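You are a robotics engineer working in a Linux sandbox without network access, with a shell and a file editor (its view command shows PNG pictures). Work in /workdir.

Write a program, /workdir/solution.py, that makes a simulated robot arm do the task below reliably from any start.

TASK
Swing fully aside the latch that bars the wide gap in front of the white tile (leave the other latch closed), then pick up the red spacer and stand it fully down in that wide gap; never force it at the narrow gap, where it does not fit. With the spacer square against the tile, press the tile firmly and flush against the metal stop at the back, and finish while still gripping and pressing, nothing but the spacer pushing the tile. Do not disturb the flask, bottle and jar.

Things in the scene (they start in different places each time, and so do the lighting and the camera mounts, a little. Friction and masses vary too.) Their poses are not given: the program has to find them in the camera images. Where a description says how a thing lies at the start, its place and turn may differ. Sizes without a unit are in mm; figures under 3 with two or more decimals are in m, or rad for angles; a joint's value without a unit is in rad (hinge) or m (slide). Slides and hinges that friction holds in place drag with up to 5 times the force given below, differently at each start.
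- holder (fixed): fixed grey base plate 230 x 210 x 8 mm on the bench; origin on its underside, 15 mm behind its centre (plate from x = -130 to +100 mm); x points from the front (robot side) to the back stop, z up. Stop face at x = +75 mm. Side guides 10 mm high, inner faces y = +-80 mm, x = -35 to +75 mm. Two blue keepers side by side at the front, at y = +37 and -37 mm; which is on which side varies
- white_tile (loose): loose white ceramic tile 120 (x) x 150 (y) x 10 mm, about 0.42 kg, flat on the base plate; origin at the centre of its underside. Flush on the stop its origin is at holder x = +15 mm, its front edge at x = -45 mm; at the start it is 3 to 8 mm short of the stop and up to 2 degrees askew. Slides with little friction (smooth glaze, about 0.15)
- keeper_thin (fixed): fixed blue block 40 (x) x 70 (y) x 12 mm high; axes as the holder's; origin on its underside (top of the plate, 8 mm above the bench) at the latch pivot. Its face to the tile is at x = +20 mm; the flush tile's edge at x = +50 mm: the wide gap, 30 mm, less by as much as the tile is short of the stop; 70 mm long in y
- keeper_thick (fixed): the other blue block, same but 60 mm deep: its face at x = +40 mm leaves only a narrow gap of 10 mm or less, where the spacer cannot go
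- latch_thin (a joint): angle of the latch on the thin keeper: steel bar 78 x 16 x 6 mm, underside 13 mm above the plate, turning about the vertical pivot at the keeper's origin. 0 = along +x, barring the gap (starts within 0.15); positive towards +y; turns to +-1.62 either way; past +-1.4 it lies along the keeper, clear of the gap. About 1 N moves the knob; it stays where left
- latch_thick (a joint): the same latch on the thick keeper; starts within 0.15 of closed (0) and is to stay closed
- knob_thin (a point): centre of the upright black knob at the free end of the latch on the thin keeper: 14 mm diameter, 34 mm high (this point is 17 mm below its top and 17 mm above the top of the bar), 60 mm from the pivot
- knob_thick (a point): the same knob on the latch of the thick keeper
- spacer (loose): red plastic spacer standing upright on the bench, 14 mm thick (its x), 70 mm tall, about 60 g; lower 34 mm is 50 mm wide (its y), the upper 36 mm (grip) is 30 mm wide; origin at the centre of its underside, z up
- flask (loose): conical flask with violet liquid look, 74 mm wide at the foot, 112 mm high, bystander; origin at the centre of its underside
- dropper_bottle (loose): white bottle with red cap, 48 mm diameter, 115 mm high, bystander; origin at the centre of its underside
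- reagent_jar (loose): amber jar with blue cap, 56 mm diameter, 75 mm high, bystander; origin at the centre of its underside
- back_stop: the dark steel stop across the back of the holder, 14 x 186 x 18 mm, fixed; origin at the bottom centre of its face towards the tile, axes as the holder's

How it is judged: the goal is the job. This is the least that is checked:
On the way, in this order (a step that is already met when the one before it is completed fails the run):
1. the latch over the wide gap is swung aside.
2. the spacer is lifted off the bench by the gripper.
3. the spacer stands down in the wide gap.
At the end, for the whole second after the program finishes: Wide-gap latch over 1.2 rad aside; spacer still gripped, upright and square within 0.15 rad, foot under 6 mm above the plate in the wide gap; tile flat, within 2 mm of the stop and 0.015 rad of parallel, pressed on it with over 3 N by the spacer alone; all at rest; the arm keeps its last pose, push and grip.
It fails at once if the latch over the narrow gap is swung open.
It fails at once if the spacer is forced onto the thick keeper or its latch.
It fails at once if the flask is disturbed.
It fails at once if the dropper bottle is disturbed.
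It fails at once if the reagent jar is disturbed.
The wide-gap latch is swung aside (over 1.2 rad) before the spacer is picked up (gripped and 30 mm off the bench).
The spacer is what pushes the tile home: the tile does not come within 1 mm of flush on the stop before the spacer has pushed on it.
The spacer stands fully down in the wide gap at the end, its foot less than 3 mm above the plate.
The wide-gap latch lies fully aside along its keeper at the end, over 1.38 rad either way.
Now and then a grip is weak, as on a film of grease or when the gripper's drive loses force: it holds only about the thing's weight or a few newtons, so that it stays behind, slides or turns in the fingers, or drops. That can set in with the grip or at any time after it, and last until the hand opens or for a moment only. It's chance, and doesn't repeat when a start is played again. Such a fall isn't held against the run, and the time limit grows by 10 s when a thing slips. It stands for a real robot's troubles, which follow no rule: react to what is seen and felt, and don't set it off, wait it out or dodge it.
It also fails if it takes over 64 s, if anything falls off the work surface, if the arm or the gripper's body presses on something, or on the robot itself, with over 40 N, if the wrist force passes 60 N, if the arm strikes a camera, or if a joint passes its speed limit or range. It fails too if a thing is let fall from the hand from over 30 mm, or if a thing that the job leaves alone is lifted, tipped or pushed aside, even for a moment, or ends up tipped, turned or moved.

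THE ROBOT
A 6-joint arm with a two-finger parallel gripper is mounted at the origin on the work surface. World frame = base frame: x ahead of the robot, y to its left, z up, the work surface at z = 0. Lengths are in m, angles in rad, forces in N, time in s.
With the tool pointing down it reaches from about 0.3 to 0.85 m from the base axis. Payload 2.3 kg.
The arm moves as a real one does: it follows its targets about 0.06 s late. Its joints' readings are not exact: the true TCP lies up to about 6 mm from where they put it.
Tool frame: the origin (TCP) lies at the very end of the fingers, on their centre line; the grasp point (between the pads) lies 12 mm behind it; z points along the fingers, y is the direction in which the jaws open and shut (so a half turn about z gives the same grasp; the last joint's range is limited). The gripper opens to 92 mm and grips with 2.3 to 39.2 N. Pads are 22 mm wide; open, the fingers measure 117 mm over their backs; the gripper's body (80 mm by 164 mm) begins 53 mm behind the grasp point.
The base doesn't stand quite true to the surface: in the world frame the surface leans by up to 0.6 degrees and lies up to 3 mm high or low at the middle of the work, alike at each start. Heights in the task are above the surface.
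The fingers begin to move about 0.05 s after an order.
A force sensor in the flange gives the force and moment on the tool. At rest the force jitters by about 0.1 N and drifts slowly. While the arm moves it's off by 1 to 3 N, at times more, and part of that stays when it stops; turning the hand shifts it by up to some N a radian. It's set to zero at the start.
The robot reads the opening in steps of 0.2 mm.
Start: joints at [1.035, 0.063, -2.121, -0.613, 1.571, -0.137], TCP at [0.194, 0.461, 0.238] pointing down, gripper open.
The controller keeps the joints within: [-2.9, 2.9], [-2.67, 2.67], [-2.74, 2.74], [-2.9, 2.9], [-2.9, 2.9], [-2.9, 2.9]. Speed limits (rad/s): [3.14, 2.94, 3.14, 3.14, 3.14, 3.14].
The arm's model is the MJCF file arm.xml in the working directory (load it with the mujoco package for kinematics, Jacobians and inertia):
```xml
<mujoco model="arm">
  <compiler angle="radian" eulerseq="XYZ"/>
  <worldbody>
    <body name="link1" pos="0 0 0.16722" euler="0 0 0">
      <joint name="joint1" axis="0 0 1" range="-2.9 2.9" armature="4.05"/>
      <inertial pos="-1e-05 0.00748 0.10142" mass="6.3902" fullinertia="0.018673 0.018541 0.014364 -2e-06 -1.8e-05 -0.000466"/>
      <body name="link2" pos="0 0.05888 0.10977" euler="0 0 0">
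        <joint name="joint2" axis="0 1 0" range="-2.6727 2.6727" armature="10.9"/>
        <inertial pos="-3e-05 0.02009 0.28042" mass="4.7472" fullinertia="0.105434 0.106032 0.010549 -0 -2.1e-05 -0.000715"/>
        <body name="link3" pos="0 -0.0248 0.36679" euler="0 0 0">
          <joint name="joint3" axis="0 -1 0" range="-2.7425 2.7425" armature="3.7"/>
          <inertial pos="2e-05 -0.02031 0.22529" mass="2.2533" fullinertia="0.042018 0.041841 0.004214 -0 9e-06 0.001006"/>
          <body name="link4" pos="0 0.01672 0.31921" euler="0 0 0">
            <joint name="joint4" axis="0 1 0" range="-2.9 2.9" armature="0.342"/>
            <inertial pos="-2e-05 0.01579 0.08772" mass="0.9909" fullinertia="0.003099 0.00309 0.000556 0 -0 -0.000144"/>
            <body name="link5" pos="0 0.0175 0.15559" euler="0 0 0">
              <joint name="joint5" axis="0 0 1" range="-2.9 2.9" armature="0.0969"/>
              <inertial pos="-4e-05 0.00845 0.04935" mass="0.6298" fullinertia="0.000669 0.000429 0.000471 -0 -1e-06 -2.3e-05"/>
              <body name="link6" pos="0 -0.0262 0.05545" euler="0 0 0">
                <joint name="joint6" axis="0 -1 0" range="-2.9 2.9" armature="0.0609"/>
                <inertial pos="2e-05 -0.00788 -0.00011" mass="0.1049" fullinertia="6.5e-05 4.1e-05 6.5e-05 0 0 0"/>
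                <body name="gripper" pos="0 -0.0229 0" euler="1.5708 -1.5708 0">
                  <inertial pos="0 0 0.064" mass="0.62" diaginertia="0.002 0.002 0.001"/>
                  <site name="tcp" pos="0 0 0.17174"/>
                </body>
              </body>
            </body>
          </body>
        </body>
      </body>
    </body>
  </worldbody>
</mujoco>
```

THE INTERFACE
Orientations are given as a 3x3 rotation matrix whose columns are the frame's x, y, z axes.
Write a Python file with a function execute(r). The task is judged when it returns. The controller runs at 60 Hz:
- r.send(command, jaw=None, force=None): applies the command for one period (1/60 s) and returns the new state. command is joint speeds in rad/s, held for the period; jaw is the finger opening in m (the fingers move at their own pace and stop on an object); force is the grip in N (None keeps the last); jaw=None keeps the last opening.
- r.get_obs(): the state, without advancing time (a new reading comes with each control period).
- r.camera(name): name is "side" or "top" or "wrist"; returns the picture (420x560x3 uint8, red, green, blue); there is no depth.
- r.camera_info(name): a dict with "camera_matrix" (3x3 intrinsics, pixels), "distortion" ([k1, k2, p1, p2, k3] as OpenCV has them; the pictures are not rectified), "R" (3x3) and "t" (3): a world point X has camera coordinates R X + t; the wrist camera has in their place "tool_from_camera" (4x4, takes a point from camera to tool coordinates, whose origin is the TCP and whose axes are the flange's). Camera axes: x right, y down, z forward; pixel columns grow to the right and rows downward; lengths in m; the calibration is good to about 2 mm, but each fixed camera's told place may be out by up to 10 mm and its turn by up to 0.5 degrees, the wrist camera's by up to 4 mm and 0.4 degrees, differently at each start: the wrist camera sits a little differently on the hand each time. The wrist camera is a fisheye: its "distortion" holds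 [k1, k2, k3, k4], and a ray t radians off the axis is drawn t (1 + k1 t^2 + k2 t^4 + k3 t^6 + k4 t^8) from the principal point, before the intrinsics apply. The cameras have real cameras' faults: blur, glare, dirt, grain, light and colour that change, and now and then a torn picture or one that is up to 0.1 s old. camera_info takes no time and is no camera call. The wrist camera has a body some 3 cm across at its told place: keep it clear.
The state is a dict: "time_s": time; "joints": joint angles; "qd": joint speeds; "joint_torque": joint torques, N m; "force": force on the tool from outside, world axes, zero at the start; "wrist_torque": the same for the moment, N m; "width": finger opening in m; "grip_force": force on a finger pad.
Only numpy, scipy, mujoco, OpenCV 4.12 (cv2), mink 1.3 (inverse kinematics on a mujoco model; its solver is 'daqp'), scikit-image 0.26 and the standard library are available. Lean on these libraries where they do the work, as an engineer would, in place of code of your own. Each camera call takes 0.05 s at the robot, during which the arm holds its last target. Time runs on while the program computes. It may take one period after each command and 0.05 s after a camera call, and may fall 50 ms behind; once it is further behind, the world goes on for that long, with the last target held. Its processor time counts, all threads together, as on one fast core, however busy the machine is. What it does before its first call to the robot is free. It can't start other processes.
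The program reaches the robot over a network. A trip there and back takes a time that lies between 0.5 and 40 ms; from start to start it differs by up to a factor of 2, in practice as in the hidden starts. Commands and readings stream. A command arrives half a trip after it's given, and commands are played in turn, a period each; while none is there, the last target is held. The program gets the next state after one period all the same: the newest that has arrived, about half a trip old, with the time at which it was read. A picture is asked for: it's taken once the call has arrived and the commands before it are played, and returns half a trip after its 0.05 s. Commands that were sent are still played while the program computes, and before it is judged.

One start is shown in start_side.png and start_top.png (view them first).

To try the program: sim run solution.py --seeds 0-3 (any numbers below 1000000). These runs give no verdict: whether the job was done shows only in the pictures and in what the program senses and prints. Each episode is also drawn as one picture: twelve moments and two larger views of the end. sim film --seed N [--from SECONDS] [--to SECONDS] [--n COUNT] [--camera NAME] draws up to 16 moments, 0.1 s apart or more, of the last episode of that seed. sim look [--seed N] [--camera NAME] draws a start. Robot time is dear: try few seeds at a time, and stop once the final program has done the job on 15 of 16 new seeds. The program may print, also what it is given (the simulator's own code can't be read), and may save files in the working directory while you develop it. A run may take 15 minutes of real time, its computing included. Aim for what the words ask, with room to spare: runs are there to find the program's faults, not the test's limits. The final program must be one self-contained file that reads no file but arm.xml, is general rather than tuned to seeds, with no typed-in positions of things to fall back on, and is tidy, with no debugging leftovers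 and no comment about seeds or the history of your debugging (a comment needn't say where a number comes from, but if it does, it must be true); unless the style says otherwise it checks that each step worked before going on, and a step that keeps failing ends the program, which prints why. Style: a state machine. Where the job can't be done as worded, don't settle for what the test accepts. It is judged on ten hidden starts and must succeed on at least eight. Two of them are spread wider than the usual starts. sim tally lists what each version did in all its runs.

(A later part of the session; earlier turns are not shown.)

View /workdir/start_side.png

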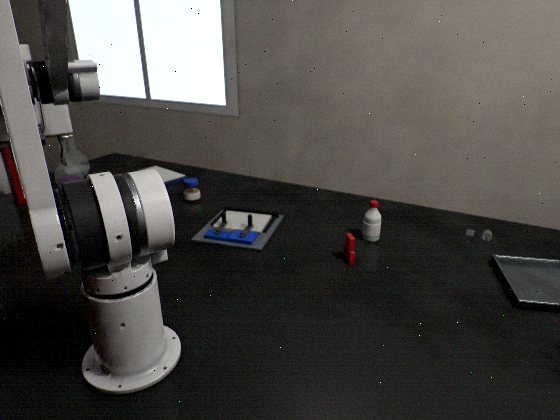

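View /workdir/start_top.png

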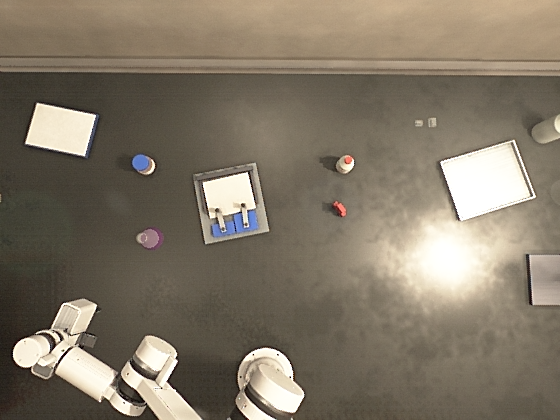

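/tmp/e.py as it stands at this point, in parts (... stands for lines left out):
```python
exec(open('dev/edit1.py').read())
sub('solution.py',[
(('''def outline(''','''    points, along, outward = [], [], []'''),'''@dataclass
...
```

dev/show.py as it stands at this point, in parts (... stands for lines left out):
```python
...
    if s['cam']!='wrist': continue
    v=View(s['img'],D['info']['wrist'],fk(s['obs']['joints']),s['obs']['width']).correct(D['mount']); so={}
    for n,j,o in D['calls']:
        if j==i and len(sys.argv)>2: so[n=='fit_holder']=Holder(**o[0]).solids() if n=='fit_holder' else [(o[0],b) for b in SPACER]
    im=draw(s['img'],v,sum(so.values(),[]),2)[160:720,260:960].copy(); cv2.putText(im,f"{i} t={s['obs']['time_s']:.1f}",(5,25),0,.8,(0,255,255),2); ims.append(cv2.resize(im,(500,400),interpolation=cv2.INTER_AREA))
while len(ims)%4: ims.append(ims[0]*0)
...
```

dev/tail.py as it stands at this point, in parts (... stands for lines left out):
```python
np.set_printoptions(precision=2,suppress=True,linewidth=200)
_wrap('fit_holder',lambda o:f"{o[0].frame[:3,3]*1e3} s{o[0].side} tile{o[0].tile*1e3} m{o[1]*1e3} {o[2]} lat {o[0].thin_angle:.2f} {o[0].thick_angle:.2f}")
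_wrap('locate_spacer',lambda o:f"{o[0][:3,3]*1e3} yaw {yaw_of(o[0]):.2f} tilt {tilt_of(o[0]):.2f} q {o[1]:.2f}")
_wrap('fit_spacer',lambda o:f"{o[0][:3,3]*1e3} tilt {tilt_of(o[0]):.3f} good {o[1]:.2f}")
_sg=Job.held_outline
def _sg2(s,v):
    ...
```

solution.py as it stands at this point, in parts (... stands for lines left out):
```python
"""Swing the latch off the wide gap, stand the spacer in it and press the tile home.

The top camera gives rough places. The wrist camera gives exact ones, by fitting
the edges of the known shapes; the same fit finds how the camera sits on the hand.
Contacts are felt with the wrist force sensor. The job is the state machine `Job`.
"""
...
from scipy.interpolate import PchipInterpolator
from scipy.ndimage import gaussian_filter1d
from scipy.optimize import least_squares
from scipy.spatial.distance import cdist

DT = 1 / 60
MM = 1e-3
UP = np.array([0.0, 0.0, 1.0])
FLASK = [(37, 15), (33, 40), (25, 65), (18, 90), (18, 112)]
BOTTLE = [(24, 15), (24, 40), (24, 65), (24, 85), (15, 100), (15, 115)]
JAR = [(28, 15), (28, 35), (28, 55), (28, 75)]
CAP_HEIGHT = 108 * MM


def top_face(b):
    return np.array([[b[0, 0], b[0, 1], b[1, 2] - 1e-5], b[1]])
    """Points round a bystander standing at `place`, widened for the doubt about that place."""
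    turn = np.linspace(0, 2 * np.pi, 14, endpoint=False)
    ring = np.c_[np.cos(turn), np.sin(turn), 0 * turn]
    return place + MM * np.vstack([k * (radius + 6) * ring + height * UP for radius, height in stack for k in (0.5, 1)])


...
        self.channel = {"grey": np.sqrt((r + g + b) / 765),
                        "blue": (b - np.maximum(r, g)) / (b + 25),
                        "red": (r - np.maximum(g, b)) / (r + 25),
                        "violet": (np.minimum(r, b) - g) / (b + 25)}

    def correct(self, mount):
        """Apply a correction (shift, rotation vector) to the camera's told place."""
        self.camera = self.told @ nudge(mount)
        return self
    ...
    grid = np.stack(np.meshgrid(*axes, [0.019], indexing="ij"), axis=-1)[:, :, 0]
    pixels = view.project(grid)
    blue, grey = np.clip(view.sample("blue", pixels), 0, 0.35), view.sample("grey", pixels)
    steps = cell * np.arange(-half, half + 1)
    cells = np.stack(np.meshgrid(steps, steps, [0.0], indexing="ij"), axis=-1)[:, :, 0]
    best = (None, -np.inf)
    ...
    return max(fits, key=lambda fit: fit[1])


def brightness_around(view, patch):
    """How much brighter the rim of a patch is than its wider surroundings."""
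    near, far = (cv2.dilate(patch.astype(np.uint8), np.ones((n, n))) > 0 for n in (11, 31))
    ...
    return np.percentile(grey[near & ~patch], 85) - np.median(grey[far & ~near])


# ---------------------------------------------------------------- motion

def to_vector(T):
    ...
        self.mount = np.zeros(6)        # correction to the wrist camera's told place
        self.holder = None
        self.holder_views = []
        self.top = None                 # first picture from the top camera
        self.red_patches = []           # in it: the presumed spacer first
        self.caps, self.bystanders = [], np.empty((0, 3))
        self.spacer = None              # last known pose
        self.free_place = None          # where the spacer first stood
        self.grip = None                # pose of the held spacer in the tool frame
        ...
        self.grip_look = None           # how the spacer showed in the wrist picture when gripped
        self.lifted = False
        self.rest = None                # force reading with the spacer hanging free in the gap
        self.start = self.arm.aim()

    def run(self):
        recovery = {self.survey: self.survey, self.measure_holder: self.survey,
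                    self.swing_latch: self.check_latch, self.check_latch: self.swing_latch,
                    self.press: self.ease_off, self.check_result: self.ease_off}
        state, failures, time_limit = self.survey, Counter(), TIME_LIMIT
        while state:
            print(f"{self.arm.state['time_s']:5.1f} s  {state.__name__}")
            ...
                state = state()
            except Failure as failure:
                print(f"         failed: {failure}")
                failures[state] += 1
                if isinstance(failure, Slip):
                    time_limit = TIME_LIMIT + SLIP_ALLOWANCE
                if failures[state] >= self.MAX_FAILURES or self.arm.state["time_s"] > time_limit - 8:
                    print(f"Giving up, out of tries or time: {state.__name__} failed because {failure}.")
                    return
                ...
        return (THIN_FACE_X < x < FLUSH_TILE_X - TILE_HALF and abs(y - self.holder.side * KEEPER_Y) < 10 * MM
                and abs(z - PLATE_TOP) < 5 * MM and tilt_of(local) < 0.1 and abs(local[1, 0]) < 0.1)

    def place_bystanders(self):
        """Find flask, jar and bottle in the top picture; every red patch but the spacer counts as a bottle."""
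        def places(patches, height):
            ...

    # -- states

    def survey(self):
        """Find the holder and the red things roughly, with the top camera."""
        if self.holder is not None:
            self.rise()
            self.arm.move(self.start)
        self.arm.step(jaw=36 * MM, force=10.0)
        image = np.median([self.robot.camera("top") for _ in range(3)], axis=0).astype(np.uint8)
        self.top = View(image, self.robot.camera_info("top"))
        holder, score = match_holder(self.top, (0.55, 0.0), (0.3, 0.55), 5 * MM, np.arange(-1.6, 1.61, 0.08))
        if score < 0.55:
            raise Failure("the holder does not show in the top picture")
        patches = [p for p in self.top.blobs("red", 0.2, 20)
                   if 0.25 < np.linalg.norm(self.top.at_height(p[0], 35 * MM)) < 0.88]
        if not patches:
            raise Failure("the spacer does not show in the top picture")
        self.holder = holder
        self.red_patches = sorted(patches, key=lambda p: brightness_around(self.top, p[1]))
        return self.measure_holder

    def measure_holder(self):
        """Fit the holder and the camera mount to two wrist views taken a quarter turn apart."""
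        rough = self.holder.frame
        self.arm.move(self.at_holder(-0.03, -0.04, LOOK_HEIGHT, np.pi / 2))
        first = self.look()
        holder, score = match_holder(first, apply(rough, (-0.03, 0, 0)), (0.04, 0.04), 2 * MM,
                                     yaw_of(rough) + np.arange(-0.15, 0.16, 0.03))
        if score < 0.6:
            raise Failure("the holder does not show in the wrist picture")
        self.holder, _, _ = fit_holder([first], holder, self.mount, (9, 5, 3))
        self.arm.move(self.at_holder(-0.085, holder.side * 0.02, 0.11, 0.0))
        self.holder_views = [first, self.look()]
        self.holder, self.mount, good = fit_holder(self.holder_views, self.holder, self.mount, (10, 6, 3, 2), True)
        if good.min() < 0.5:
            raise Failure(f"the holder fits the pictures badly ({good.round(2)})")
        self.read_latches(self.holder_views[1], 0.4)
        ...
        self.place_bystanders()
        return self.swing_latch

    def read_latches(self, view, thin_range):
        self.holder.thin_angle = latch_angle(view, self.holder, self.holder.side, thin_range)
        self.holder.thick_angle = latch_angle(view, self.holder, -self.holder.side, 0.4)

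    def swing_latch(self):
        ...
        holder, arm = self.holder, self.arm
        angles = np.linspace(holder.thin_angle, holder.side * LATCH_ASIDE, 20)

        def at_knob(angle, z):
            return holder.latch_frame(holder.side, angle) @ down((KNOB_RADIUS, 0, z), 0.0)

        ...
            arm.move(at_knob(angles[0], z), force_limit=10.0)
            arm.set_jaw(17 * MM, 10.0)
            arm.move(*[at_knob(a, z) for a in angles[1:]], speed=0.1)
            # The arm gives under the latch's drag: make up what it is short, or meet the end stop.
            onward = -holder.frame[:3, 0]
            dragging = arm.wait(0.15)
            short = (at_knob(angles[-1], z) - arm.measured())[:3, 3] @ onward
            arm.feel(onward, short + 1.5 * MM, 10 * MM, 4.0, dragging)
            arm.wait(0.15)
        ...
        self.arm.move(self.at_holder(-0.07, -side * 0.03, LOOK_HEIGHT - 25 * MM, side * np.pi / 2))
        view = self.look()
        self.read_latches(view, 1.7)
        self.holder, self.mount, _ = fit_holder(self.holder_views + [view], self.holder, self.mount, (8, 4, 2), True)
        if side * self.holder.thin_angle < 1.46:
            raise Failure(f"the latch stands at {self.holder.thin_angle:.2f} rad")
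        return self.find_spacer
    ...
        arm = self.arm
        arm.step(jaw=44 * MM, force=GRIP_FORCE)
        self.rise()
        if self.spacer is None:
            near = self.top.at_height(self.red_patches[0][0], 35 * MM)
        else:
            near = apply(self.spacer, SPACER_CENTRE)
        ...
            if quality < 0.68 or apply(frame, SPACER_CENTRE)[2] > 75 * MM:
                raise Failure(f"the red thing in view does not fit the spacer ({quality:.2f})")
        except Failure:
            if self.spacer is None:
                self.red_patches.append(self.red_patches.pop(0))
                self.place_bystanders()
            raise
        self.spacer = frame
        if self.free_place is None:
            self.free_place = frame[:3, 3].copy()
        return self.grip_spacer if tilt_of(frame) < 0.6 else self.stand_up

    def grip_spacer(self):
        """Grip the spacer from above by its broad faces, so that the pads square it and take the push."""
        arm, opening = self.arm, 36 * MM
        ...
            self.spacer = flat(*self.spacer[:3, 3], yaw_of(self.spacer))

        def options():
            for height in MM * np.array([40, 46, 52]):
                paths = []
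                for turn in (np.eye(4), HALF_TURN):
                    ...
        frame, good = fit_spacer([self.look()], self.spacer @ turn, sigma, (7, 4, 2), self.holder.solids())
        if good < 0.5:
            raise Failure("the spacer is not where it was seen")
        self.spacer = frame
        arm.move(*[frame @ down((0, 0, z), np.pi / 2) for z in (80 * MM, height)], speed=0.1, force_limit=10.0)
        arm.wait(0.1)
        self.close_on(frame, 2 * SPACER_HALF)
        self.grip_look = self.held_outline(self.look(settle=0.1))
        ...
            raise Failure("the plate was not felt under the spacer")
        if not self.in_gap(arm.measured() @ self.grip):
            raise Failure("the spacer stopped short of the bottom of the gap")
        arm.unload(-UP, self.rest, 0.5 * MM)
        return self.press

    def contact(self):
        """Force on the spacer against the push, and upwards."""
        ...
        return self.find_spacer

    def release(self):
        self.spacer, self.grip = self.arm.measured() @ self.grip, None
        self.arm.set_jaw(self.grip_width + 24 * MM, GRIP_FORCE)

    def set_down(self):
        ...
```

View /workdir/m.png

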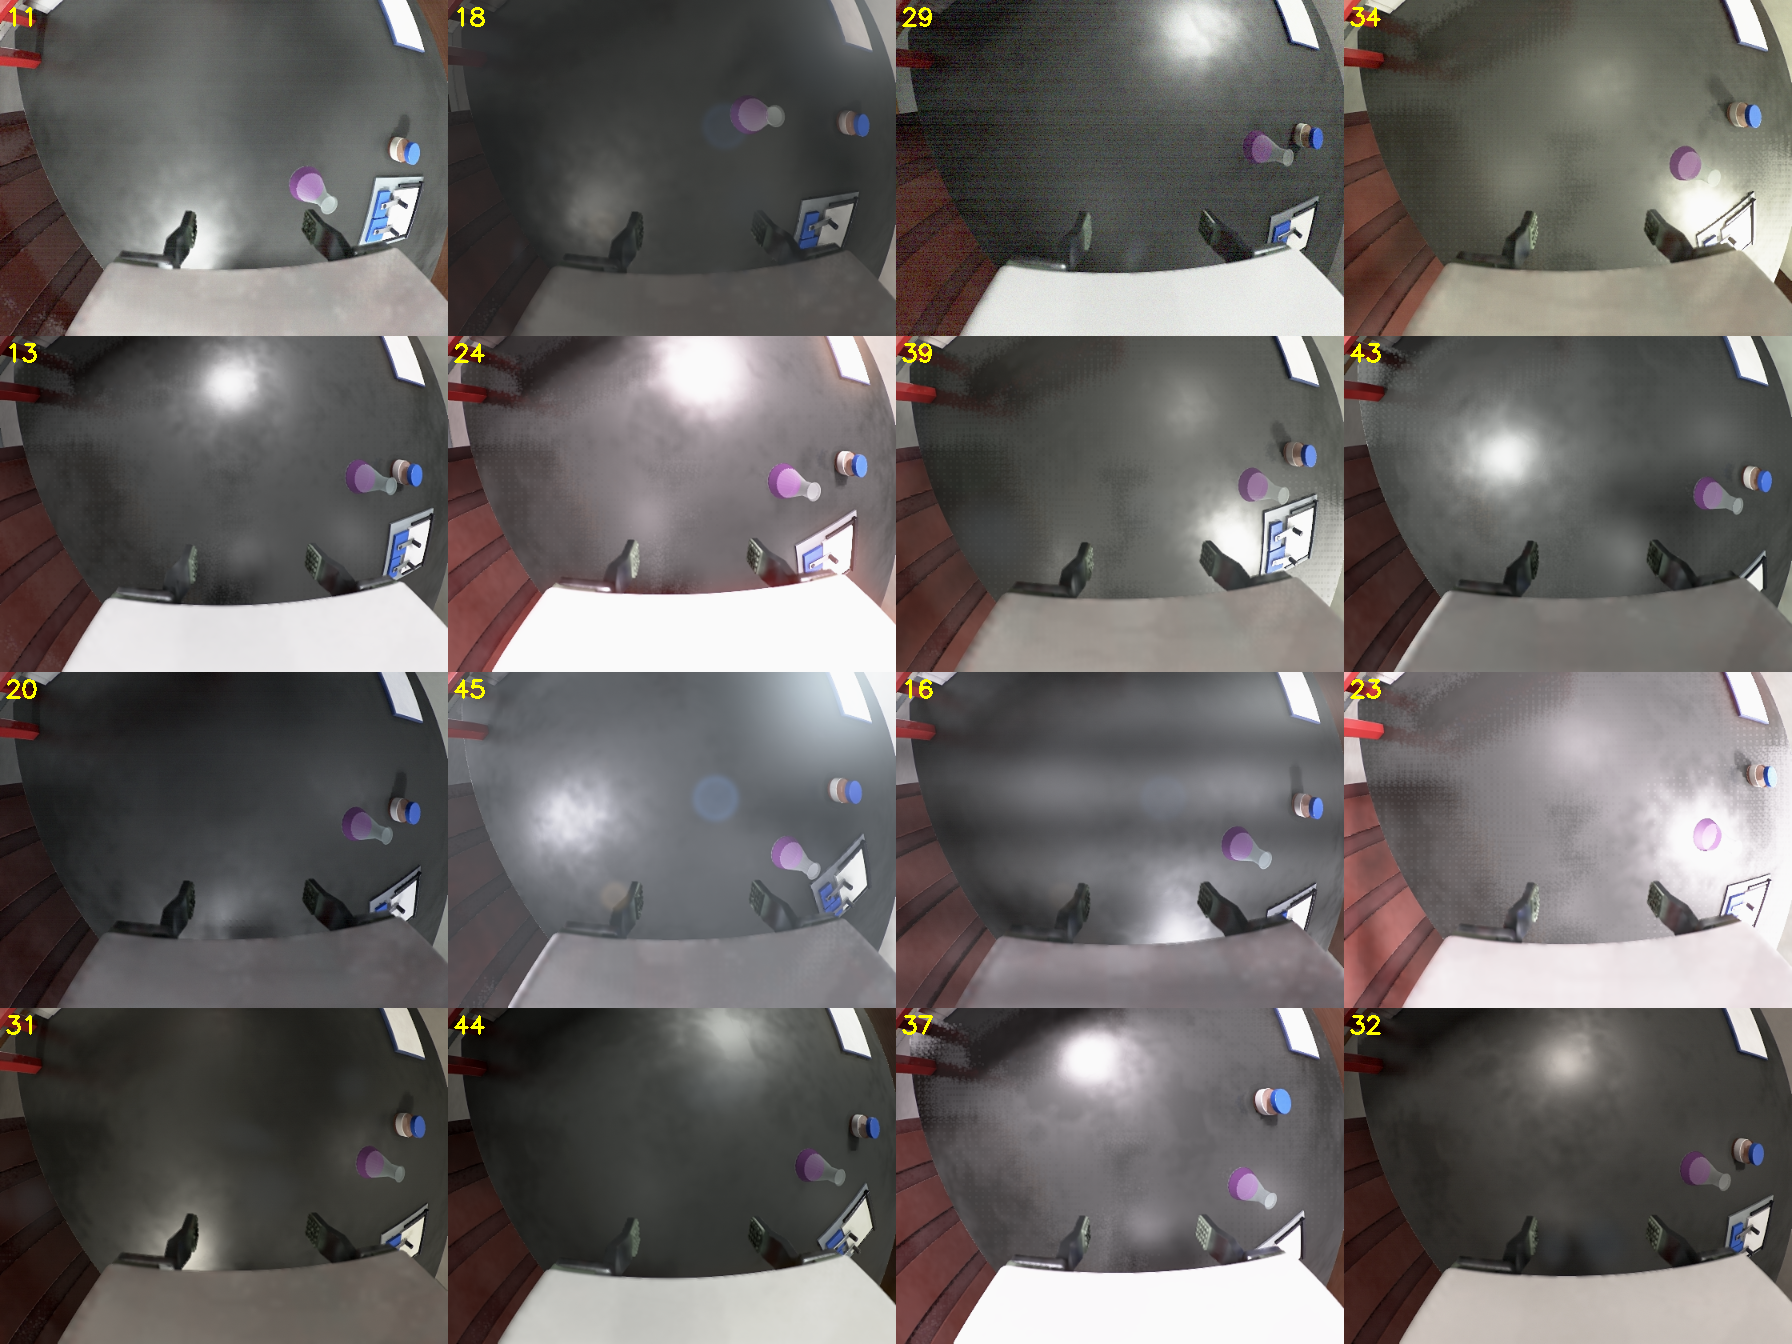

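```bash
cd /workdir; cat > /tmp/e.py <<'E'
exec(open('dev/edit1.py').read())
sub('solution.py',[
("The top camera gives rough places. The wrist camera gives exact ones, by fitting\nthe edges of the known shapes; the same fit finds how the camera sits on the hand.",
 "Overview pictures give rough places. Close wrist pictures give exact ones, by fitting\nthe edges of the known shapes; the same fit finds how the camera sits on the hand."),
("from scipy.spatial.distance import cdist\n","from scipy.spatial.distance import cdist\nfrom skimage.feature import peak_local_max\n"),
('''                        "violet": (np.minimum(r, b) - g) / (b + 25)}
''','''                        "violet": (np.minimum(r, b) - g) / (b + 25)}
        for name in ("blue", "red", "violet"):      # most of the picture is grey: take off the colour cast
            self.channel[name] -= max(0.0, np.median(self.channel[name][::4, ::4]))
'''),
('''    steps = cell * np.arange(-half''','''    blue += 0.02 * (np.indices(blue.shape).sum(0) % 2)      # keeps featureless places from matching
    steps = cell * np.arange(-half'''),
(('''def brightness_around''','''# ---------------------------------------------------------------- motion'''),'''def find_things(views, holder, name, heights, radius, count):
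    """Places (x, y) where the views agree on a spot of one colour at one of the heights, best first."""
    cell = 4 * MM
    xs, ys = np.arange(*WORK_X, cell), np.arange(*WORK_Y, cell)
    votes = []
    for height in heights:
        grid = np.stack(np.meshgrid(xs, ys, [holder.frame[2, 3] + height], indexing="ij"), axis=-1)[:, :, 0]
        spots = []
        for view in views:
            plan = np.maximum(view.sample(name, view.project(grid)), 0)
            spots.append(cv2.GaussianBlur(plan, (0, 0), 0.6 * radius / cell) - cv2.GaussianBlur(plan, (0, 0), 2 * radius / cell))
        weaker = np.sort(np.maximum(spots, 0), axis=0)[:-1].mean(axis=0)     # one view alone proves nothing
        votes.append((weaker, np.maximum([s for s, view in zip(spots, views) if view.tool is not None], 0).prod(axis=0)))
    vote, wrist_vote = np.max(votes, axis=0)
    if name != "red":
        vote *= distance_to(PLATE, apply(inv(holder.frame), grid) * [1, 1, 0]) > 20 * MM
    places = []
    for i, j in peak_local_max(vote, min_distance=6, threshold_abs=0.012, num_peaks=count):
        near = np.s_[i - 4:i + 5, j - 4:j + 5]      # the wrist camera is the better calibrated
        weight = wrist_vote[near] ** 2 + 1e-6 * vote[near] ** 2
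        places.append(np.average(grid[near][..., :2].reshape(-1, 2), axis=0, weights=weight.ravel()))
    return places


'''),
("CAP_HEIGHT = 108 * MM\n","CAP_HEIGHT = 108 * MM\nWORK_X, WORK_Y = (0.2, 0.9), (-0.65, 0.65)      # the bench within reach\n"),
("(radius + 6)","(radius + 5)"),
(('''        self.top = None ''','''        self.spacer = None'''),'''        self.overviews = []
        self.caps, self.bystanders = [], np.empty((0, 3))
        self.candidates = []            # places where the spacer may be, the likeliest first
        self.failures = Counter()
'''),
("        self.start = self.arm.aim()\n",""),
("state, failures, time_limit = self.survey, Counter(), TIME_LIMIT","state, time_limit = self.survey, TIME_LIMIT"),
("                failures[state] += 1","                self.failures[state] += 1"),
("if failures[state] >=","if self.failures[state] >="),
("self.measure_holder: self.survey,","self.measure_holder: self.measure_holder,"),
("self.press: self.ease_off,","self.find_spacer: self.search, self.search: self.search,\n                    self.press: self.ease_off,"),
(('''    def place_bystanders''','''    def rise'''),'''    def take_overviews(self, variant):
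        """A top picture and two wrist pictures from high over the bench."""
        self.rise()
        self.overviews = [View(self.robot.camera("top"), self.robot.camera_info("top"))]
        side = np.sign(self.arm.aim()[1, 3])
        for y in (0.2 * side, -0.15 * side):
            self.arm.move(down((0.52 - 0.03 * variant, y + 0.04 * variant, 0.3), 0.0))
            self.overviews.append(self.look(settle=0.25))

    def find(self, name, heights, radius, count=1):
        return [np.r_[place, self.holder.frame[2, 3]]
                for place in find_things(self.overviews, self.holder, name, heights, radius, count)]

    def place_things(self):
        """Find the bottle by its red cap, the jar by its blue one, the flask by its liquid, and the spacer."""
        for view in self.overviews[1:]:
            view.correct(self.mount)
        bottle = self.find("red", [CAP_HEIGHT], 14 * MM)
        things = ([(p, BOTTLE) for p in bottle] + [(p, JAR) for p in self.find("blue", [72 * MM], 28 * MM)]
                  + [(p, FLASK) for p in self.find("violet", [18 * MM], 35 * MM)])
        self.caps = [p + CAP_HEIGHT * UP for p in bottle]
        self.bystanders = np.vstack([np.empty((0, 3))] + [bystander_points(*thing) for thing in things])
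        self.candidates = [p + SPACER_CENTRE for p in self.find("red", [32 * MM], 20 * MM, 3)]

'''),
(('''    def survey''','''    def read_latches'''),'''    def survey(self):
        """Find the holder roughly, in whichever overview picture shows it best."""
        self.arm.step(jaw=36 * MM, force=10.0)
        self.take_overviews(self.failures[self.survey])
        centre, extent = np.mean([WORK_X, WORK_Y], axis=1), np.ptp([WORK_X, WORK_Y], axis=1) / 2 - 0.08
        self.holder, score = max((match_holder(view, centre, extent, 5 * MM, np.arange(-1.6, 1.61, 0.08))
                                  for view in self.overviews), key=lambda match: match[1])
        if score < 0.55:
            raise Failure("the holder does not show in the overview pictures")
        return self.measure_holder

    def measure_holder(self):
        """Fit the holder and the camera mount to two wrist views taken a quarter turn apart."""
        rough, tries = self.holder, self.failures[self.measure_holder]
        turn = rough.side * (-1) ** tries       # another try looks from other places, away from any glare
        views = []
        for x, y, z, yaw in ((-0.03, -0.04 * turn, LOOK_HEIGHT, turn * np.pi / 2), (-0.085, 0.02 * turn, 0.11, 0.0)):
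            self.arm.move(self.at_holder(x - 0.015 * tries, y, z + 0.02 * tries, yaw))
            views.append(self.look())
        holder, score = max((match_holder(view, apply(rough.frame, (-0.03, 0, 0)), (0.04, 0.04), 2 * MM,
                                          yaw_of(rough.frame) + np.arange(-0.12, 0.13, 0.03)) for view in views),
                            key=lambda match: match[1])
        if score < 0.55:
            raise Failure("the holder does not show in the wrist pictures")
        holder, mount, good = fit_holder(views, holder, self.mount, (12, 8, 5, 3, 2), calibrate=True)
        if good.min() < 0.45 or good.mean() < 0.7:
            raise Failure(f"the holder fits the pictures badly ({good.round(2)})")
        self.holder, self.mount, self.holder_views = holder, mount, views
        self.read_latches(views[1], 0.3)
        self.place_things()
        return self.swing_latch

'''),
("-self.holder.side, 0.4)","-self.holder.side, 0.3)"),
(('''        def at_knob''','''            # The arm gives'''),'''        def at_knob(angle, z, twist):
            return holder.latch_frame(holder.side, angle) @ down((KNOB_RADIUS, 0, z), twist)

        def options():
            for z, twist in itertools.product(MM * np.array([41, 47, 51]), (0.0, 0.45, -0.45)):
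                room = [distance_to(HAND_BODY, apply(inv(at_knob(a, z, twist)), self.bystanders)) for a in angles]
                yield np.min(room, initial=1.0), z, twist

        z, twist = self.choose(options(), 8 * MM, -np.inf)
        way = [at_knob(a, z, twist) for a in angles]
        arm.step(jaw=36 * MM, force=10.0)
        arm.move(at_knob(angles[0], 80 * MM, twist))
        try:
            arm.move(way[0], force_limit=10.0)
            arm.set_jaw(17 * MM, 10.0)
            arm.move(*way[1:], speed=0.1)
'''),
("(at_knob(angles[-1], z) - arm.measured())","(way[-1] - arm.measured())"),
("self.mount, (8, 4, 2), True)","self.mount, (8, 4, 2),\n                                                calibrate=True)"),
(('''        if self.spacer is None:
            near''','''        self.spacer = frame
        if self.free'''),'''        if not self.candidates:
            raise Failure("nothing on the bench looks like the spacer")
        near = self.candidates[0]
        bearing = np.arctan2(near[1], near[0])
        yaw = np.clip(to_vector(arm.aim())[5], bearing - 1.5, bearing + 1.5) + 0.4 * self.failures[self.find_spacer]
        views = []
        for x, y, z in ((-0.04, 0.07, LOOK_HEIGHT), (-0.02, -0.02, LOOK_HEIGHT - 20 * MM)):
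            arm.move(flat(near[0], near[1], 0, yaw) @ down((x, y, z), 0.0))
            views.append(self.look())
            near = views[-1].at_height(red_patch(views[-1], near, self.caps)[0], near[2])
        frame, quality = locate_spacer(views, near, self.caps, self.holder.solids())
        if quality < 0.65 or apply(frame, SPACER_CENTRE)[2] > 75 * MM:
            raise Failure(f"the red thing in view does not fit the spacer ({quality:.2f})")
'''),
('''    def grip_spacer(self):''','''    def search(self):
        """Look over the whole bench again for the spacer, standing or lying."""
        tries = self.failures[self.find_spacer]
        self.take_overviews(tries)
        places = [p + 20 * MM * UP for p in self.find("red", MM * np.array([8, 24, 40]), 20 * MM, 3)]
        self.candidates = places[max(0, tries - 2):]
        return self.find_spacer

    def grip_spacer(self):'''),
('''        self.spacer, self.grip = self.arm.measured() @ self.grip, None
''','''        centre = apply(self.arm.measured() @ self.grip, SPACER_CENTRE)
        self.candidates, self.grip = [np.r_[centre[:2], self.bench_height() + 25 * MM]], None
'''),
("for height in MM * np.array([40, 46, 52]):","for height in MM * np.array([40, 45, 59]):"),
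("speed=0.1, force_limit=10.0)\n        arm.wait(0.1)","speed=0.07, force_limit=10.0)\n        arm.wait(0.1)"),
('''        arm.unload(-UP, self.rest, 0.5 * MM)
        return self.press
''','''        if inv(self.grip)[2, 3] > 50 * MM:      # gripped by its tip to clear a bystander: too high to push
            arm.unload(-UP, self.rest, 0.0)
            self.release()
            return self.find_spacer
        arm.unload(-UP, self.rest, 0.5 * MM)
        return self.press
'''),
])
E
python /tmp/e.py; python - <<'E'
p=open('/workdir/dev/tail.py').read()
p=p.replace("_sg=Job","""_wrap('match_holder',lambda o:f"{o[0].frame[:2,3]*1e3} s{o[0].side} {o[1]:.2f}")
_wrap('find_things',lambda o:str(np.array(o)*1e3).replace('\\n',''))
_ch=Job.choose
def _ch2(s,options,*a):
    seen=[]
    def g():
        for o in options: seen.append(o[0]); yield o
    try: return _ch(s,g(),*a)
    finally: print('            . clearances',np.array(seen)*1e3)
Job.choose=_ch2
_sg=Job""",1).replace("if n=='fit_holder' else","if n in('fit_holder','match_holder') else")
p=p.replace("""_wrap('fit_spacer',lambda o:f"{o[0][:3,3]*1e3} tilt {tilt_of(o[0]):.3f} good {o[1]:.2f}")""","""_wrap('fit_spacer',lambda o:f"good {o[1]:.2f}")""")
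open('/workdir/dev/tail.py','w').write(p)
p=open('/workdir/dev/show.py').read()
p=p.replace("if j==i and len","if n in('fit_holder','fit_spacer','locate_spacer') and j==i and len")
open('/workdir/dev/show.py','w').write(p)
E
cat solution.py dev/tail.py > dev/run.py; sim run dev/run.py --seeds 11,23,34,43,27
```

```text
seed 11: ran (52.82 s, 1.52 s of it while the program computed)
  peaks (forces smoothed over 0.04 s; joint_speed as a share of its limit): {'wrist_N': 8.1, 'joint_speed': 0.68}
  printed:
      0.0 s  survey
                . match_holder [435. -30.] s-1 0.34
                . match_holder [572.63 148.32] s1 0.86
                . match_holder [572.63 148.32] s1 0.85
      3.8 s  measure_holder
                . match_holder [576.97 147.15] s1 0.87
                . match_holder [574.97 153.15] s1 0.84
                . fit_holder [579.   151.12   1.46] s1 tile[ 8.6  -1.21 11.67] m[ 0.71 -2.47 -0.72  3.   -1.64 -0.74] [0.9  0.97 1.  ] lat 0.00 0.00
                . find_things [[ 723.49 -308.24]]
                . find_things [[580.46 342.51]]
                . find_things [[321.66 351.32]]
                . find_things [[ 368.34 -346.34] [ 735.43 -330.28] [ 582.39  326.14]]
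      7.7 s  swing_latch
                . clearances [30.02]
     13.2 s  check_latch
                . fit_holder [578.81 151.19   1.47] s1 tile[ 8.62 -1.21 10.84] m[ 0.75 -2.   -0.51  4.77 -2.62  1.8 ] [0.9  0.98 1.  ] lat 1.61 -0.01
     14.6 s  find_spacer
                . fit_spacer good 1.00
                . locate_spacer [ 365.22 -346.72    4.79] yaw 2.50 tilt 0.01 q 0.95
     18.3 s  grip_spacer
                . clearances [105.]
                . fit_spacer good 0.93
                . fit_spacer good 0.98
     21.3 s  lift
                . fit_spacer good 1.00
                . moved px 1.0
     22.4 s  carry
                . clearances [44.05]
                . fit_spacer good 0.98
                . moved px 1.2
     26.9 s  insert
                . fit_holder [578.61 151.33   1.51] s1 tile[ 7.91 -1.21  5.22] m[ 0.75 -2.   -0.51  4.77 -2.62  1.8 ] [0.94 1.   0.98] lat 1.61 -0.01
                . fit_spacer good 0.74
                . moved px 2.9
             failed: the plate was not felt under the spacer
     30.5 s  let_go
     31.0 s  find_spacer
                . fit_spacer good 0.65
                . fit_spacer good 0.22
                . fit_spacer good 0.47
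                . locate_spacer [528.54 212.18   8.03] yaw 2.75 tilt 0.08 q 0.61
             failed: the red thing in view does not fit the spacer (0.61)
     34.4 s  search
                . find_things [[531.89 207.46] [577.42 324.16]]
     37.8 s  find_spacer
                . fit_spacer good 0.82
                . fit_spacer good 0.23
                . fit_spacer good 0.40
                . locate_spacer [534.02 210.12   7.55] yaw 2.74 tilt 0.01 q 0.70
     41.2 s  grip_spacer
                . clearances [19.96]
                . fit_spacer good 0.72
                . fit_spacer good 0.72
                . moved px 1.9
     44.4 s  insert
                . fit_holder [578.41 151.26   1.54] s1 tile[ 7.37 -1.22  8.57] m[ 0.75 -2.   -0.51  4.77 -2.62  1.8 ] [0.93 1.   1.  ] lat 1.61 -0.01
                . fit_spacer good 0.72
                . moved px 0.1
     47.0 s  press
     50.2 s  check_result
                . fit_holder [578.51 151.11   1.66] s1 tile[13.32 -1.23 -3.64] m[ 0.75 -2.   -0.51  4.77 -2.62  1.8 ] [0.98 1.   1.  ] lat 1.61 -0.01
                . fit_spacer good 0.78
                . moved px 2.5
             tile 1.7 mm from the stop, -0.004 rad askew; push 8.7 N, 1.8 N on the foot
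    Done: the spacer presses the tile flush against the stop.
    after 1 s [8.7 2. ] 0.013816 39.008753299713135
    data/r_2146236.pkl
seed 23: ran (53.68 s, 1.69 s of it while the program computed)
  peaks (forces smoothed over 0.04 s; joint_speed as a share of its limit): {'wrist_N': 9.01, 'joint_speed': 0.68}
  printed:
      0.0 s  survey
                . match_holder [603.48  35.56] s-1 0.89
                . match_holder [608.48  35.56] s-1 0.86
                . match_holder [608.48  40.56] s-1 0.86
      3.8 s  measure_holder
                . match_holder [611.48  39.56] s-1 0.85
                . match_holder [607.48  39.56] s-1 0.85
                . fit_holder [610.09  37.53   5.95] s-1 tile[ 9.54 -0.43  3.61] m[ 1.28 -0.53  0.08  2.48  0.11 -0.04] [0.98 1.   1.  ] lat 0.00 0.00
                . find_things [[ 678.93 -308.07]]
                . find_things [[672.01 428.97]]
                . find_things [[465.03 333.44]]
                . find_things [[ 491.52 -328.12] [ 678.42 -334.54] [ 660.09  421.24]]
      7.9 s  swing_latch
                . clearances [211.18]
     13.7 s  check_latch
                . fit_holder [610.12  37.57   6.23] s-1 tile[ 9.44 -0.55  3.4 ] m[ 1.05 -0.29 -0.06  3.2   0.59  1.44] [0.95 0.98 1.  ] lat -1.61 -0.01
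     15.1 s  find_spacer
                . fit_spacer good 0.97
                . locate_spacer [ 489.6  -324.2     9.97] yaw 0.60 tilt 0.01 q 0.95
     18.5 s  grip_spacer
                . clearances [74.16]
                . fit_spacer good 0.99
                . fit_spacer good 0.98
     21.6 s  lift
                . fit_spacer good 0.98
                . moved px 0.7
     22.6 s  carry
                . clearances [41.85]
                . fit_spacer good 1.00
                . moved px 1.4
     25.9 s  insert
                . fit_holder [609.59  37.57   6.37] s-1 tile[ 9.37 -0.36  2.85] m[ 1.05 -0.29 -0.06  3.2   0.59  1.44] [0.97 1.   1.  ] lat -1.61 -0.01
                . fit_spacer good 0.76
                . moved px 4.2
     29.1 s  press
     31.8 s  check_result
                . fit_holder [609.56  37.42   6.48] s-1 tile[13.56 -0.16  1.16] m[ 1.05 -0.29 -0.06  3.2   0.59  1.44] [0.98 1.   0.99] lat -1.61 -0.01
                . fit_spacer good 0.71
                . moved px 5.1
             failed: the spacer has moved in the fingers, by 5 pixels
     31.9 s  ease_off
     33.0 s  find_spacer
                . fit_spacer good 0.85
                . fit_spacer good 0.23
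                . fit_spacer good 0.44
                . locate_spacer [549.44  16.56   9.12] yaw 2.86 tilt 0.05 q 0.75
     36.3 s  grip_spacer
                . clearances [16.68]
                . fit_spacer good 0.47
             failed: the spacer is not where it was seen
     37.6 s  let_go
     37.6 s  find_spacer
                . fit_spacer good 0.89
                . fit_spacer good 0.24
                . fit_spacer good 0.64
                . locate_spacer [549.4   16.81   9.61] yaw 2.86 tilt 0.05 q 0.77
     40.9 s  grip_spacer
                . clearances [17.1]
                . fit_spacer good 0.48
             failed: the spacer is not where it was seen
     42.2 s  let_go
     42.2 s  find_spacer
                . fit_spacer good 0.88
                . fit_spacer good 0.25
                . fit_spacer good 0.46
                . locate_spacer [549.5   16.9    9.06] yaw 2.86 tilt 0.05 q 0.76
     45.4 s  grip_spacer
                . clearances [16.59]
                . fit_spacer good 0.48
             failed: the spacer is not where it was seen
     46.7 s  let_go
     46.7 s  find_spacer
                . fit_spacer good 0.89
                . fit_spacer good 0.23
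                . fit_spacer good 0.56
                . locate_spacer [549.11  17.3    9.63] yaw 2.85 tilt 0.04 q 0.76
     49.9 s  grip_spacer
                . clearances [17.04]
                . fit_spacer good 0.45
             failed: the spacer is not where it was seen
    Giving up, out of tries or time: grip_spacer failed because the spacer is not where it was seen.
    after 1 s [0.3 0.2] 0.035953 0.0
    data/r_2146218.pkl
seed 34: ran (33.77 s, 1.1 s of it while the program computed)
  peaks (forces smoothed over 0.04 s; joint_speed as a share of its limit): {'wrist_N': 8.75, 'joint_speed': 0.68}
  printed:
      0.0 s  survey
                . match_holder [544.9  67.4] s1 0.88
                . match_holder [549.62  79.78] s1 0.89
                . match_holder [544.62  79.78] s1 0.90
      3.8 s  measure_holder
                . match_holder [546.75  70.89] s1 0.89
                . match_holder [546.75  76.89] s1 0.87
                . fit_holder [550.06  75.2    3.72] s1 tile[ 7.94  1.03 28.6 ] m[ 3.75 -1.48 -0.31  2.2  -0.54 -0.49] [0.96 1.   1.  ] lat 0.00 0.00
                . find_things [[ 672.07 -380.93]]
                . find_things [[586.43 419.95]]
                . find_things [[415.74 348.97]]
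                . find_things [[ 317.24 -301.28] [ 677.33 -415.65] [ 588.15  408.82]]
      7.5 s  swing_latch
                . clearances [98.83]
     13.1 s  check_latch
                . fit_holder [549.91  75.18   3.81] s1 tile[ 8.    0.97 28.17] m[ 3.58 -1.32 -0.33  2.73 -0.61  2.  ] [0.95 0.97 1.  ] lat 1.62 -0.04
     14.5 s  find_spacer
                . fit_spacer good 1.00
                . locate_spacer [ 318.23 -296.18    8.58] yaw 2.16 tilt 0.01 q 0.96
     17.9 s  grip_spacer
                . clearances [105.]
                . fit_spacer good 0.93
                . fit_spacer good 0.98
     21.0 s  lift
                . fit_spacer good 1.00
                . moved px 0.6
     22.0 s  carry
                . clearances [43.04]
                . fit_spacer good 1.00
                . moved px 2.3
     25.3 s  insert
                . fit_holder [549.62  75.63   3.76] s1 tile[ 7.86  0.97 24.94] m[ 3.58 -1.32 -0.33  2.73 -0.61  2.  ] [0.91 1.   1.  ] lat 1.62 -0.04
                . fit_spacer good 0.76
                . moved px 3.2
     28.4 s  press
     31.2 s  check_result
                . fit_holder [549.72  75.49   3.8 ] s1 tile[13.78  0.97 -1.3 ] m[ 3.58 -1.32 -0.33  2.73 -0.61  2.  ] [0.98 1.   0.99] lat 1.62 -0.04
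                . fit_spacer good 0.69
                . moved px 3.3
             tile 1.2 mm from the stop, -0.001 rad askew; push 8.9 N, 2.8 N on the foot
    Done: the spacer presses the tile flush against the stop.
    after 1 s [8.9 2.7] 0.013816 38.946372270584106
    data/r_2146121.pkl
seed 43: ran (63.44 s, 1.66 s of it while the program computed)
  peaks (forces smoothed over 0.04 s; joint_speed as a share of its limit): {'wrist_N': 10.45, 'joint_speed': 0.68}
  printed:
      0.0 s  survey
                . match_holder [634.14 -57.87] s-1 0.87
                . match_holder [643.48 -60.56] s-1 0.85
                . match_holder [644.14 -62.87] s-1 0.89
      3.8 s  measure_holder
                . match_holder [641.91 -66.  ] s-1 0.85
                . match_holder [641.91 -62.  ] s-1 0.84
                . fit_holder [639.95 -63.75   4.06] s-1 tile[  8.48  -0.06 -13.65] m[ 1.85  2.73  1.02 -1.64  0.38  0.18] [0.98 1.   1.  ] lat 0.00 0.00
                . find_things [[ 657.14 -356.27]]
                . find_things [[619.26 342.27]]
                . find_things [[466.41 347.97]]
                . find_things [[ 588.98 -359.91] [ 667.94 -386.42] [ 613.37  326.94]]
      7.4 s  swing_latch
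                . clearances [97.42]
     13.0 s  check_latch
                . fit_holder [639.88 -63.75   4.27] s-1 tile[  8.54  -0.06 -13.08] m[ 1.73  2.95  0.95 -1.02  0.77  0.52] [0.92 0.98 1.  ] lat -1.58 0.02
     14.4 s  find_spacer
                . fit_spacer good 1.00
                . locate_spacer [ 586.56 -364.42    5.41] yaw 0.45 tilt 0.02 q 0.96
     17.5 s  grip_spacer
                . clearances [0.   0.   0.   0.   5.35 5.35]
                . fit_spacer good 1.00
                . fit_spacer good 1.00
     20.1 s  lift
                . fit_spacer good 1.00
                . moved px 0.4
     21.2 s  carry
                . clearances [33.48]
                . fit_spacer good 1.00
                . moved px 0.8
     23.9 s  insert
                . fit_holder [639.75 -64.2    4.1 ] s-1 tile[  8.41  -0.11 -13.75] m[ 1.73  2.95  0.95 -1.02  0.77  0.52] [0.93 1.   1.  ] lat -1.58 0.02
                . fit_spacer good 0.98
                . moved px 1.4
     27.8 s  find_spacer
                . fit_spacer good 0.69
                . fit_spacer good 0.31
                . fit_spacer good 0.44
                . locate_spacer [ 589.1  -117.47   13.77] yaw 0.26 tilt 0.02 q 0.78
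     31.1 s  grip_spacer
                . clearances [22.98]
                . fit_spacer good 0.83
                . fit_spacer good 0.40
                . moved px 19.7
     34.2 s  insert
                . fit_holder [639.57 -64.     4.11] s-1 tile[  8.42  -0.07 -10.13] m[ 1.73  2.95  0.95 -1.02  0.77  0.52] [0.81 0.77 1.  ] lat -1.58 0.02
                . fit_spacer good 0.36
             failed: the spacer is not where it was gripped
     34.6 s  let_go
     36.2 s  find_spacer
                . fit_spacer good 0.66
                . fit_spacer good 0.22
                . fit_spacer good 0.48
                . locate_spacer [ 587.9  -117.     13.34] yaw 0.28 tilt 0.02 q 0.77
     39.5 s  grip_spacer
                . clearances [22.55]
                . fit_spacer good 0.82
                . fit_spacer good 0.59
                . moved px 5.9
     42.6 s  insert
                . fit_holder [639.55 -63.95   4.11] s-1 tile[  8.53  -0.04 -13.17] m[ 1.73  2.95  0.95 -1.02  0.77  0.52] [0.95 0.8  1.  ] lat -1.58 0.02
             failed: the grip has gone weak
     43.0 s  let_go
     44.2 s  find_spacer
                . fit_spacer good 0.72
                . fit_spacer good 0.26
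                . fit_spacer good 0.54
                . locate_spacer [ 586.26 -117.48   12.52] yaw 0.37 tilt 0.05 q 0.76
     47.6 s  grip_spacer
                . clearances [21.67]
                . fit_spacer good 0.38
             failed: the spacer is not where it was seen
     48.9 s  let_go
     48.9 s  find_spacer
                . fit_spacer good 0.80
                . fit_spacer good 0.23
                . fit_spacer good 0.50
                . locate_spacer [ 591.17 -117.22   13.47] yaw 0.22 tilt 0.02 q 0.82
     52.2 s  grip_spacer
                . clearances [22.68]
                . fit_spacer good 0.60
                . fit_spacer good 0.59
                . moved px 1.6
     55.2 s  insert
                . fit_holder [639.58 -64.01   4.07] s-1 tile[  8.63  -0.04 -13.84] m[ 1.73  2.95  0.95 -1.02  0.77  0.52] [0.86 0.83 1.  ] lat -1.58 0.02
                . fit_spacer good 0.49
                . moved px 0.6
     57.5 s  press
     60.8 s  check_result
                . fit_holder [639.5  -63.98   3.98] s-1 tile[14.28 -0.03  2.28] m[ 1.73  2.95  0.95 -1.02  0.77  0.52] [0.66 1.   1.  ] lat -1.58 0.02
                . fit_spacer good 0.69
                . moved px 2.4
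             tile 0.7 mm from the stop, 0.002 rad askew; push 9.0 N, 2.1 N on the foot
    Done: the spacer presses the tile flush against the stop.
    after 1 s [9.  2.3] 0.013816 38.96307170391083
    data/r_2146291.pkl
seed 27: ran (70.67 s, 1.31 s of it while the program computed)
  peaks (forces smoothed over 0.04 s; joint_speed as a share of its limit): {'wrist_N': 10.45, 'joint_speed': 0.68}
  printed:
      0.0 s  survey
                . match_holder [624.62 115.22] s-1 0.89
                . match_holder [624.62 115.22] s-1 0.90
                . match_holder [624.62 115.22] s-1 0.87
      3.8 s  measure_holder
                . match_holder [622.75 118.11] s-1 0.88
                . match_holder [624.75 118.11] s-1 0.89
                . fit_holder [623.94 118.61   1.3 ] s-1 tile[11.48 -0.61 17.83] m[-0.32  0.59  0.24 -0.82 -1.27 -0.37] [0.99 0.98 0.99] lat 0.00 0.00
                . find_things [[ 660.31 -335.2 ]]
                . find_things [[576.21 392.28]]
                . find_things [[469.04 301.7 ]]
                . find_things [[ 489.38 -325.77] [ 664.   -370.13] [ 573.98  378.87]]
      7.8 s  swing_latch
                . clearances [140.1]
     13.3 s  check_latch
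                . fit_holder [624.14 118.52   1.23] s-1 tile[11.46 -0.53 18.4 ] m[-0.35  0.29  0.23 -1.21 -2.3   3.12] [0.97 0.98 1.  ] lat -1.59 0.11
     14.7 s  find_spacer
                . fit_spacer good 1.00
                . locate_spacer [ 486.76 -323.38    4.33] yaw 1.99 tilt 0.02 q 0.97
     18.2 s  grip_spacer
                . clearances [87.88]
                . fit_spacer good 0.98
                . fit_spacer good 0.96
     21.3 s  lift
                . fit_spacer good 1.00
                . moved px 0.8
     22.4 s  carry
                . clearances [44.05]
                . fit_spacer good 1.00
                . moved px 1.1
     25.8 s  insert
                . fit_holder [623.89 118.26   1.05] s-1 tile[11.31 -0.59 20.62] m[-0.35  0.29  0.23 -1.21 -2.3   3.12] [1.   1.   0.99] lat -1.59 0.11
                . fit_spacer good 0.98
                . moved px 1.4
     29.1 s  press
     31.6 s  check_result
                . fit_holder [623.73 118.21   1.  ] s-1 tile[10.08 -0.7  71.44] m[-0.35  0.29  0.23 -1.21 -2.3   3.12] [0.77 0.73 1.  ] lat -1.59 0.11
                . fit_spacer good 1.00
                . moved px 0.9
             failed: the tile is 4.9 mm from the stop and 0.071 rad askew
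     31.7 s  ease_off
     32.8 s  find_spacer
                . fit_spacer good 0.96
                . locate_spacer [566.54  88.49  11.19] yaw -0.12 tilt 0.02 q 0.89
     36.2 s  grip_spacer
                . clearances [23.4]
                . fit_spacer good 0.97
                . fit_spacer good 1.00
                . moved px 2.0
     39.2 s  insert
                . fit_holder [623.68 118.18   0.97] s-1 tile[10.13 -0.7  74.85] m[-0.35  0.29  0.23 -1.21 -2.3   3.12] [0.8  0.73 1.  ] lat -1.59 0.11
             failed: the grip has gone weak
     39.6 s  let_go
     40.9 s  find_spacer
                . fit_spacer good 0.94
                . fit_spacer good 0.20
                . fit_spacer good 0.45
                . locate_spacer [568.14  88.28  10.8 ] yaw -0.11 tilt 0.02 q 0.86
     44.3 s  grip_spacer
                . clearances [23.3]
                . fit_spacer good 0.97
                . fit_spacer good 1.00
                . moved px 1.7
     47.4 s  insert
                . fit_holder [623.68 118.22   0.95] s-1 tile[ 9.5  -0.77 83.92] m[-0.35  0.29  0.23 -1.21 -2.3   3.12] [0.8  0.69 1.  ] lat -1.59 0.11
                . fit_spacer good 1.00
                . moved px 0.0
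     49.9 s  press
     54.1 s  check_result
                . fit_holder [623.67 118.22   0.93] s-1 tile[ 9.48 -0.77 82.98] m[-0.35  0.29  0.23 -1.21 -2.3   3.12] [0.8  0.73 1.  ] lat -1.59 0.11
                . fit_spacer good 1.00
                . moved px 0.6
             failed: the tile is 5.5 mm from the stop and 0.083 rad askew
     54.2 s  ease_off
     55.3 s  find_spacer
                . fit_spacer good 0.97
                . locate_spacer [566.84  88.44  10.7 ] yaw -0.13 tilt 0.02 q 0.89
     58.7 s  grip_spacer
                . clearances [23.06]
                . fit_spacer good 0.93
                . fit_spacer good 1.00
                . moved px 1.1
     61.7 s  insert
                . fit_holder [623.62 118.2    0.9 ] s-1 tile[ 9.58 -0.77 83.4 ] m[-0.35  0.29  0.23 -1.21 -2.3   3.12] [0.83 0.73 0.99] lat -1.59 0.11
                . fit_spacer good 1.00
                . moved px 0.0
     64.1 s  press
     68.1 s  check_result
                . fit_holder [623.64 118.24   0.9 ] s-1 tile[ 9.53 -0.78 82.51] m[-0.35  0.29  0.23 -1.21 -2.3   3.12] [0.8  0.73 1.  ] lat -1.59 0.11
                . fit_spacer good 0.96
                . moved px 1.0
             failed: the tile is 5.5 mm from the stop and 0.083 rad askew
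    Giving up, out of tries or time: check_result failed because the tile is 5.5 mm from the stop and 0.083 rad askew.
    after 1 s [9.  2.9] 0.013816 38.92611265182495
    data/r_2146478.pkl
seed 11 drawn, picture: /workdir/pics/film_15_11.png
seed 23 drawn, picture: /workdir/pics/film_15_23.png
seed 27 drawn, picture: /workdir/pics/film_15_27.png
seed 34 drawn, picture: /workdir/pics/film_15_34.png
seed 43 drawn, picture: /workdir/pics/film_15_43.png
5 run
```

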